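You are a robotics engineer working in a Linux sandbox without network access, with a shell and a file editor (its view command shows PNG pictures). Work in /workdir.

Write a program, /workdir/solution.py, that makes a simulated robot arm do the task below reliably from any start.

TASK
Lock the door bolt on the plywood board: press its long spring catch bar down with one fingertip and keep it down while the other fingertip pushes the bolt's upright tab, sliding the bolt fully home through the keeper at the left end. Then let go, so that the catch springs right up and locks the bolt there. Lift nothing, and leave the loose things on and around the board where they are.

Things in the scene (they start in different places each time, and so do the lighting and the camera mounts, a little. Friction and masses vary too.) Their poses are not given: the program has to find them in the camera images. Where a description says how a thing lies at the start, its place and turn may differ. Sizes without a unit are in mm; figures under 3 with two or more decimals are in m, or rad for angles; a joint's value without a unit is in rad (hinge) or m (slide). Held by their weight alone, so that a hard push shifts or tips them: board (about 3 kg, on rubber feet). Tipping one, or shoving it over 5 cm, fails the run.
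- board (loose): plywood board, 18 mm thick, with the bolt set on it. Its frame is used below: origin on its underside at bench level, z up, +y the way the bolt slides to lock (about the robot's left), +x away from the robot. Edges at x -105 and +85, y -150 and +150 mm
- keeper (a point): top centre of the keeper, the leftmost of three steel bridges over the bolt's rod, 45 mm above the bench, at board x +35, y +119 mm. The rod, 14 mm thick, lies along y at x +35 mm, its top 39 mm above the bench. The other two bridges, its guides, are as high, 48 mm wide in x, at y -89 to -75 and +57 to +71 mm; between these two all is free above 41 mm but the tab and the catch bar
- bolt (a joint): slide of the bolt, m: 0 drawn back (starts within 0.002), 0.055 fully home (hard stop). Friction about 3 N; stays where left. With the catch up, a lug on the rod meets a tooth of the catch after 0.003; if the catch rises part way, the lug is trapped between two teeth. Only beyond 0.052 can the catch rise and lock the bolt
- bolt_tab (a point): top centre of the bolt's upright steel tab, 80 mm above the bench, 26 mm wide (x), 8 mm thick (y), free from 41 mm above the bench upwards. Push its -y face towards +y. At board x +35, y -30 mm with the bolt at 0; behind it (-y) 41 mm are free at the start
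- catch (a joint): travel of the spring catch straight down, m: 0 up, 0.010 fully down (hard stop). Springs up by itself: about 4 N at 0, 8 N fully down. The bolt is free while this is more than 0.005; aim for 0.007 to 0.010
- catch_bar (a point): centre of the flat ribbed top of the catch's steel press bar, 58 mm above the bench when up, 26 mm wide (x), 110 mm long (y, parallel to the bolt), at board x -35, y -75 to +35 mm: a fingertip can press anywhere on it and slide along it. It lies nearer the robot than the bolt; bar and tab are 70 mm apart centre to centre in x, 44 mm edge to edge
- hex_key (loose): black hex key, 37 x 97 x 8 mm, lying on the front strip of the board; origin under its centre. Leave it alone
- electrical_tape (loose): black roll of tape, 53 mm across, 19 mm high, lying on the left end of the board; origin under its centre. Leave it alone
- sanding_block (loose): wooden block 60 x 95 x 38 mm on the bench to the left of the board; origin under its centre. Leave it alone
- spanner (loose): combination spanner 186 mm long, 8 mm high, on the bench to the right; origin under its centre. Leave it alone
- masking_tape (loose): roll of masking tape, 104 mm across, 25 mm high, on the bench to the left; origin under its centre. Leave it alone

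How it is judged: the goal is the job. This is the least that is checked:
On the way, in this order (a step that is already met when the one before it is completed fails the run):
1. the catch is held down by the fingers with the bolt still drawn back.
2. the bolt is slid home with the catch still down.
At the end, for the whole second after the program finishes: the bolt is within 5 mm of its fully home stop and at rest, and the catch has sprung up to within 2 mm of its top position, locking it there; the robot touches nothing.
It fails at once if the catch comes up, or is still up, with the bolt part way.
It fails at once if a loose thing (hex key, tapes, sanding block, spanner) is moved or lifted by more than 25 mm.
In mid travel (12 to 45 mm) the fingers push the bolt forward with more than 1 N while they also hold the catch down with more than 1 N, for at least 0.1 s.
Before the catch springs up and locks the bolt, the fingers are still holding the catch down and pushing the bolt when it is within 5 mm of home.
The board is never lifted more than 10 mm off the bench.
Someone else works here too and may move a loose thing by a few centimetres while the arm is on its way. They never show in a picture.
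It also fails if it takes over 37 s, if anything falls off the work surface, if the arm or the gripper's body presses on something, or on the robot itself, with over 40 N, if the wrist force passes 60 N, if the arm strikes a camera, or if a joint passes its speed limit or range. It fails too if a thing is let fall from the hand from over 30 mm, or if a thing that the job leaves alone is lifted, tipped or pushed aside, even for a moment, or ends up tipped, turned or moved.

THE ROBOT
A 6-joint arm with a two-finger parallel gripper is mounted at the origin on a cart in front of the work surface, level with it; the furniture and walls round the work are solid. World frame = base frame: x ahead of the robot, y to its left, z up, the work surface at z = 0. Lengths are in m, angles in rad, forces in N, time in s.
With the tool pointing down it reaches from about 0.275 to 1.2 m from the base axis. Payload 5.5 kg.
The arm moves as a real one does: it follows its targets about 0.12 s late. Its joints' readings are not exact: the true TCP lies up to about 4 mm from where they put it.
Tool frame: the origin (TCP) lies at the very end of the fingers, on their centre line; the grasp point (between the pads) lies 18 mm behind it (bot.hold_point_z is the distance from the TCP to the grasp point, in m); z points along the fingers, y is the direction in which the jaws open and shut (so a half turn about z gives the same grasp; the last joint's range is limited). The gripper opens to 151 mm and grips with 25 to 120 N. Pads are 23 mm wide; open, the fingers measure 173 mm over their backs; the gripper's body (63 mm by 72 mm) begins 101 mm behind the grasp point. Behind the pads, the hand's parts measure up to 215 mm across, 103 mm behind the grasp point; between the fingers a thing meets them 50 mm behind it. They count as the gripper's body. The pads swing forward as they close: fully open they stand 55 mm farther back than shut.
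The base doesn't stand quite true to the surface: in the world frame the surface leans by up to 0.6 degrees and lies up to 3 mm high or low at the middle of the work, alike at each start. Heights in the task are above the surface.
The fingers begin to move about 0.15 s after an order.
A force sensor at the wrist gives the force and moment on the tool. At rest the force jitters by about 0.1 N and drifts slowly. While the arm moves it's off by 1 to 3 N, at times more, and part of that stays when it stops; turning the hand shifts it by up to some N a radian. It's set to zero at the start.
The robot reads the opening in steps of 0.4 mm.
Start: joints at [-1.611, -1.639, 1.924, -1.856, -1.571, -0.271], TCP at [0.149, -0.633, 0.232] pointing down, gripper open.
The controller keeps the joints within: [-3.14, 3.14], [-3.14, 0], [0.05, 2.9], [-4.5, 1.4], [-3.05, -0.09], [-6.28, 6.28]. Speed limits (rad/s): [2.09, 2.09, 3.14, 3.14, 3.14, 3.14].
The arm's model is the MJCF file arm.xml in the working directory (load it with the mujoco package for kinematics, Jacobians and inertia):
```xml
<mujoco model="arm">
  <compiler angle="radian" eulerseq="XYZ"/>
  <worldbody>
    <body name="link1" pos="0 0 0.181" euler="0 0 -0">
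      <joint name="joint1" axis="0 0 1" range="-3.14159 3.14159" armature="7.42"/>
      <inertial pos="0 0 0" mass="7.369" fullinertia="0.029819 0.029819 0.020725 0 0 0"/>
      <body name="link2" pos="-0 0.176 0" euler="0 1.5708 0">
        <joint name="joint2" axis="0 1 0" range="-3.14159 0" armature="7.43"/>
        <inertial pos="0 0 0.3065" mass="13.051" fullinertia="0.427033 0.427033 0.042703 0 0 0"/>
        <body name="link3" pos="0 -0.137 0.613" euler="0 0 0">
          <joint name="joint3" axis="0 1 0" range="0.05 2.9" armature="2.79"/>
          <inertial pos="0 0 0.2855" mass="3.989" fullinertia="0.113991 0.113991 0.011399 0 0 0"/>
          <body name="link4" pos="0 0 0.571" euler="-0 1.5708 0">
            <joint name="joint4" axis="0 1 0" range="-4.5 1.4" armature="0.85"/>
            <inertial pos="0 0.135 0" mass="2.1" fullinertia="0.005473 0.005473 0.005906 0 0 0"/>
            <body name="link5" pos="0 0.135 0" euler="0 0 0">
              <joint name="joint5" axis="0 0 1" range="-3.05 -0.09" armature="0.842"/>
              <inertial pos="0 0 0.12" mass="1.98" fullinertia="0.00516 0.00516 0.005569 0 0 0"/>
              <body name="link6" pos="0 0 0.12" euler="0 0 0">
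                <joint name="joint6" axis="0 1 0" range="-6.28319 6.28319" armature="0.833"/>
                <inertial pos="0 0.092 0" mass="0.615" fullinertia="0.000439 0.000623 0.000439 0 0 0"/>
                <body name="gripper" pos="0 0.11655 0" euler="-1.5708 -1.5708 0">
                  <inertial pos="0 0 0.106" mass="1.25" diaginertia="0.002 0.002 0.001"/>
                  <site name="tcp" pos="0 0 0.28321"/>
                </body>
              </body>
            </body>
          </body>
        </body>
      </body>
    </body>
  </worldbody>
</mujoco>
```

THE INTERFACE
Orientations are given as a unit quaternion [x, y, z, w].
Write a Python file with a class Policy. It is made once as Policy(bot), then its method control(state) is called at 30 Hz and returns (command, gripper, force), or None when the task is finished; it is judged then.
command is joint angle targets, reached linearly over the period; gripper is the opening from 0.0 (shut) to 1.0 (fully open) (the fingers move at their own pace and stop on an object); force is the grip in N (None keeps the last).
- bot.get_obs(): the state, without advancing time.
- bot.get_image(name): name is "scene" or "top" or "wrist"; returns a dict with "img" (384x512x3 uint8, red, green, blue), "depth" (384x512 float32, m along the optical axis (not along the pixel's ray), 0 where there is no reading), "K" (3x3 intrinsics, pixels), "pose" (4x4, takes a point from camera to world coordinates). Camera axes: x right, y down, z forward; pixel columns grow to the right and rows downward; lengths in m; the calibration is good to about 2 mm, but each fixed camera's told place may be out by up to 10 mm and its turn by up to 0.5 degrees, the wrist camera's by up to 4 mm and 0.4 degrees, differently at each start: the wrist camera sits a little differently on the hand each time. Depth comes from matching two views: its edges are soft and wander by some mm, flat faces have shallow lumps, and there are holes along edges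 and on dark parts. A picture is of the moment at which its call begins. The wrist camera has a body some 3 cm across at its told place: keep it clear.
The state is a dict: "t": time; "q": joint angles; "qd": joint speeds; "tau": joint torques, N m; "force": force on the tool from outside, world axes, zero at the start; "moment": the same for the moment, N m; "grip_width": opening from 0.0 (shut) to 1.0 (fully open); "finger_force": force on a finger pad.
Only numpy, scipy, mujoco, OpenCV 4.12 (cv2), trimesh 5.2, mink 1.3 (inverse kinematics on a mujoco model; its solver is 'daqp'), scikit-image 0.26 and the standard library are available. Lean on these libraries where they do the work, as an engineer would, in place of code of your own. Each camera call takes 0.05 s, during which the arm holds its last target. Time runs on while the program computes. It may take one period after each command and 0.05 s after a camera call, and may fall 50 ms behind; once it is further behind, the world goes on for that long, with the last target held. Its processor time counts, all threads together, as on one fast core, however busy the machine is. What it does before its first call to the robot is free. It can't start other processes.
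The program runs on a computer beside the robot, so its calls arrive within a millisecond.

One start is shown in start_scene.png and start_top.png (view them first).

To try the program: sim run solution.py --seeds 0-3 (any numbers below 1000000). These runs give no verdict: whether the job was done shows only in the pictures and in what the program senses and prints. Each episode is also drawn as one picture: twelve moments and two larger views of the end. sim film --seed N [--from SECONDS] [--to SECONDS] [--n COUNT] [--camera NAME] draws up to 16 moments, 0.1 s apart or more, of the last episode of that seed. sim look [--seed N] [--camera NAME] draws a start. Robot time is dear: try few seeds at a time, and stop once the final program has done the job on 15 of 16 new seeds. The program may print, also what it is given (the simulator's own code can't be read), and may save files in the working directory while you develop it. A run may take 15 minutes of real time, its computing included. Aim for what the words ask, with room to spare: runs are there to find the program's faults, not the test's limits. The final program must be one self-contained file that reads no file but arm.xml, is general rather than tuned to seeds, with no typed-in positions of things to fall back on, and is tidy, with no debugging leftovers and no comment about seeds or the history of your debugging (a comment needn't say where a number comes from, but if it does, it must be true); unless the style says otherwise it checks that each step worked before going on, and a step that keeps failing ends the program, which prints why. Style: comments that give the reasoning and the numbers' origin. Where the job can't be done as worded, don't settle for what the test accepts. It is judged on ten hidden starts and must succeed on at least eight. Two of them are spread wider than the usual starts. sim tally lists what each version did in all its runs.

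View /workdir/start_scene.png

View /workdir/start_top.png

```bash
cd /workdir; ls -la; cat arm.xml; sim --help; sim run --help; sim look --help; sim film --help; nproc
```

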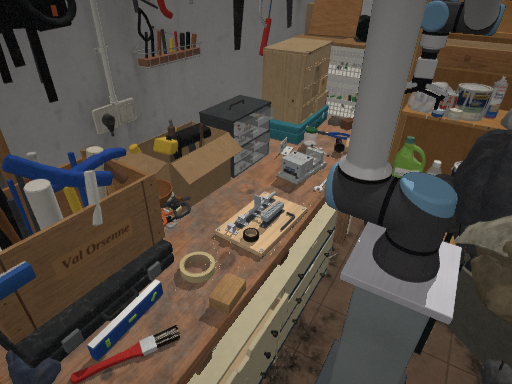

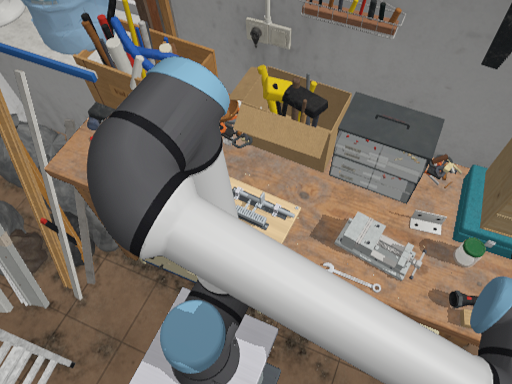

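```text
total 612
drwxr-xr-x  3 agent agent   4096 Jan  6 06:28 .
drwxr-xr-x 23 root  root    4096 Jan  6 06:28 ..
-rw-r--r--  1 agent agent   1917 Jan  1  1970 arm.xml
drwxr-xr-x  2 agent agent   4096 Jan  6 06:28 pics
-rw-r--r--  1 agent agent 318152 Jan  1  1970 start_scene.png
-rw-r--r--  1 agent agent 288158 Jan  1  1970 start_top.png
<mujoco model="arm">
  <compiler angle="radian" eulerseq="XYZ"/>
  <worldbody>
    <body name="link1" pos="0 0 0.181" euler="0 0 -0">
      <joint name="joint1" axis="0 0 1" range="-3.14159 3.14159" armature="7.42"/>
      <inertial pos="0 0 0" mass="7.369" fullinertia="0.029819 0.029819 0.020725 0 0 0"/>
      <body name="link2" pos="-0 0.176 0" euler="0 1.5708 0">
        <joint name="joint2" axis="0 1 0" range="-3.14159 0" armature="7.43"/>
        <inertial pos="0 0 0.3065" mass="13.051" fullinertia="0.427033 0.427033 0.042703 0 0 0"/>
        <body name="link3" pos="0 -0.137 0.613" euler="0 0 0">
          <joint name="joint3" axis="0 1 0" range="0.05 2.9" armature="2.79"/>
          <inertial pos="0 0 0.2855" mass="3.989" fullinertia="0.113991 0.113991 0.011399 0 0 0"/>
          <body name="link4" pos="0 0 0.571" euler="-0 1.5708 0">
            <joint name="joint4" axis="0 1 0" range="-4.5 1.4" armature="0.85"/>
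            <inertial pos="0 0.135 0" mass="2.1" fullinertia="0.005473 0.005473 0.005906 0 0 0"/>
            <body name="link5" pos="0 0.135 0" euler="0 0 0">
              <joint name="joint5" axis="0 0 1" range="-3.05 -0.09" armature="0.842"/>
              <inertial pos="0 0 0.12" mass="1.98" fullinertia="0.00516 0.00516 0.005569 0 0 0"/>
              <body name="link6" pos="0 0 0.12" euler="0 0 0">
                <joint name="joint6" axis="0 1 0" range="-6.28319 6.28319" armature="0.833"/>
                <inertial pos="0 0.092 0" mass="0.615" fullinertia="0.000439 0.000623 0.000439 0 0 0"/>
                <body name="gripper" pos="0 0.11655 0" euler="-1.5708 -1.5708 0">
                  <inertial pos="0 0 0.106" mass="1.25" diaginertia="0.002 0.002 0.001"/>
                  <site name="tcp" pos="0 0 0.28321"/>
                </body>
              </body>
            </body>
          </body>
        </body>
      </body>
    </body>
  </worldbody>
</mujoco>usage: sim [-h] {run,look,film,tally} ...

positional arguments:
  {run,look,film,tally}

options:
  -h, --help            show this help message and exit
usage: sim run [-h] [--seeds SEEDS] [--film] program

positional arguments:
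  program

options:
  -h, --help     show this help message and exit
  --seeds SEEDS
  --film
usage: sim look [-h] [--seed SEED] [--camera CAMERA]

options:
  -h, --help       show this help message and exit
  --seed SEED
  --camera CAMERA
usage: sim film [-h] [--seed SEED] [--from START] [--to STOP] [--n N]
                [--camera CAMERA]

options:
  -h, --help       show this help message and exit
  --seed SEED
  --from START
  --to STOP
  --n N
  --camera CAMERA
4
```

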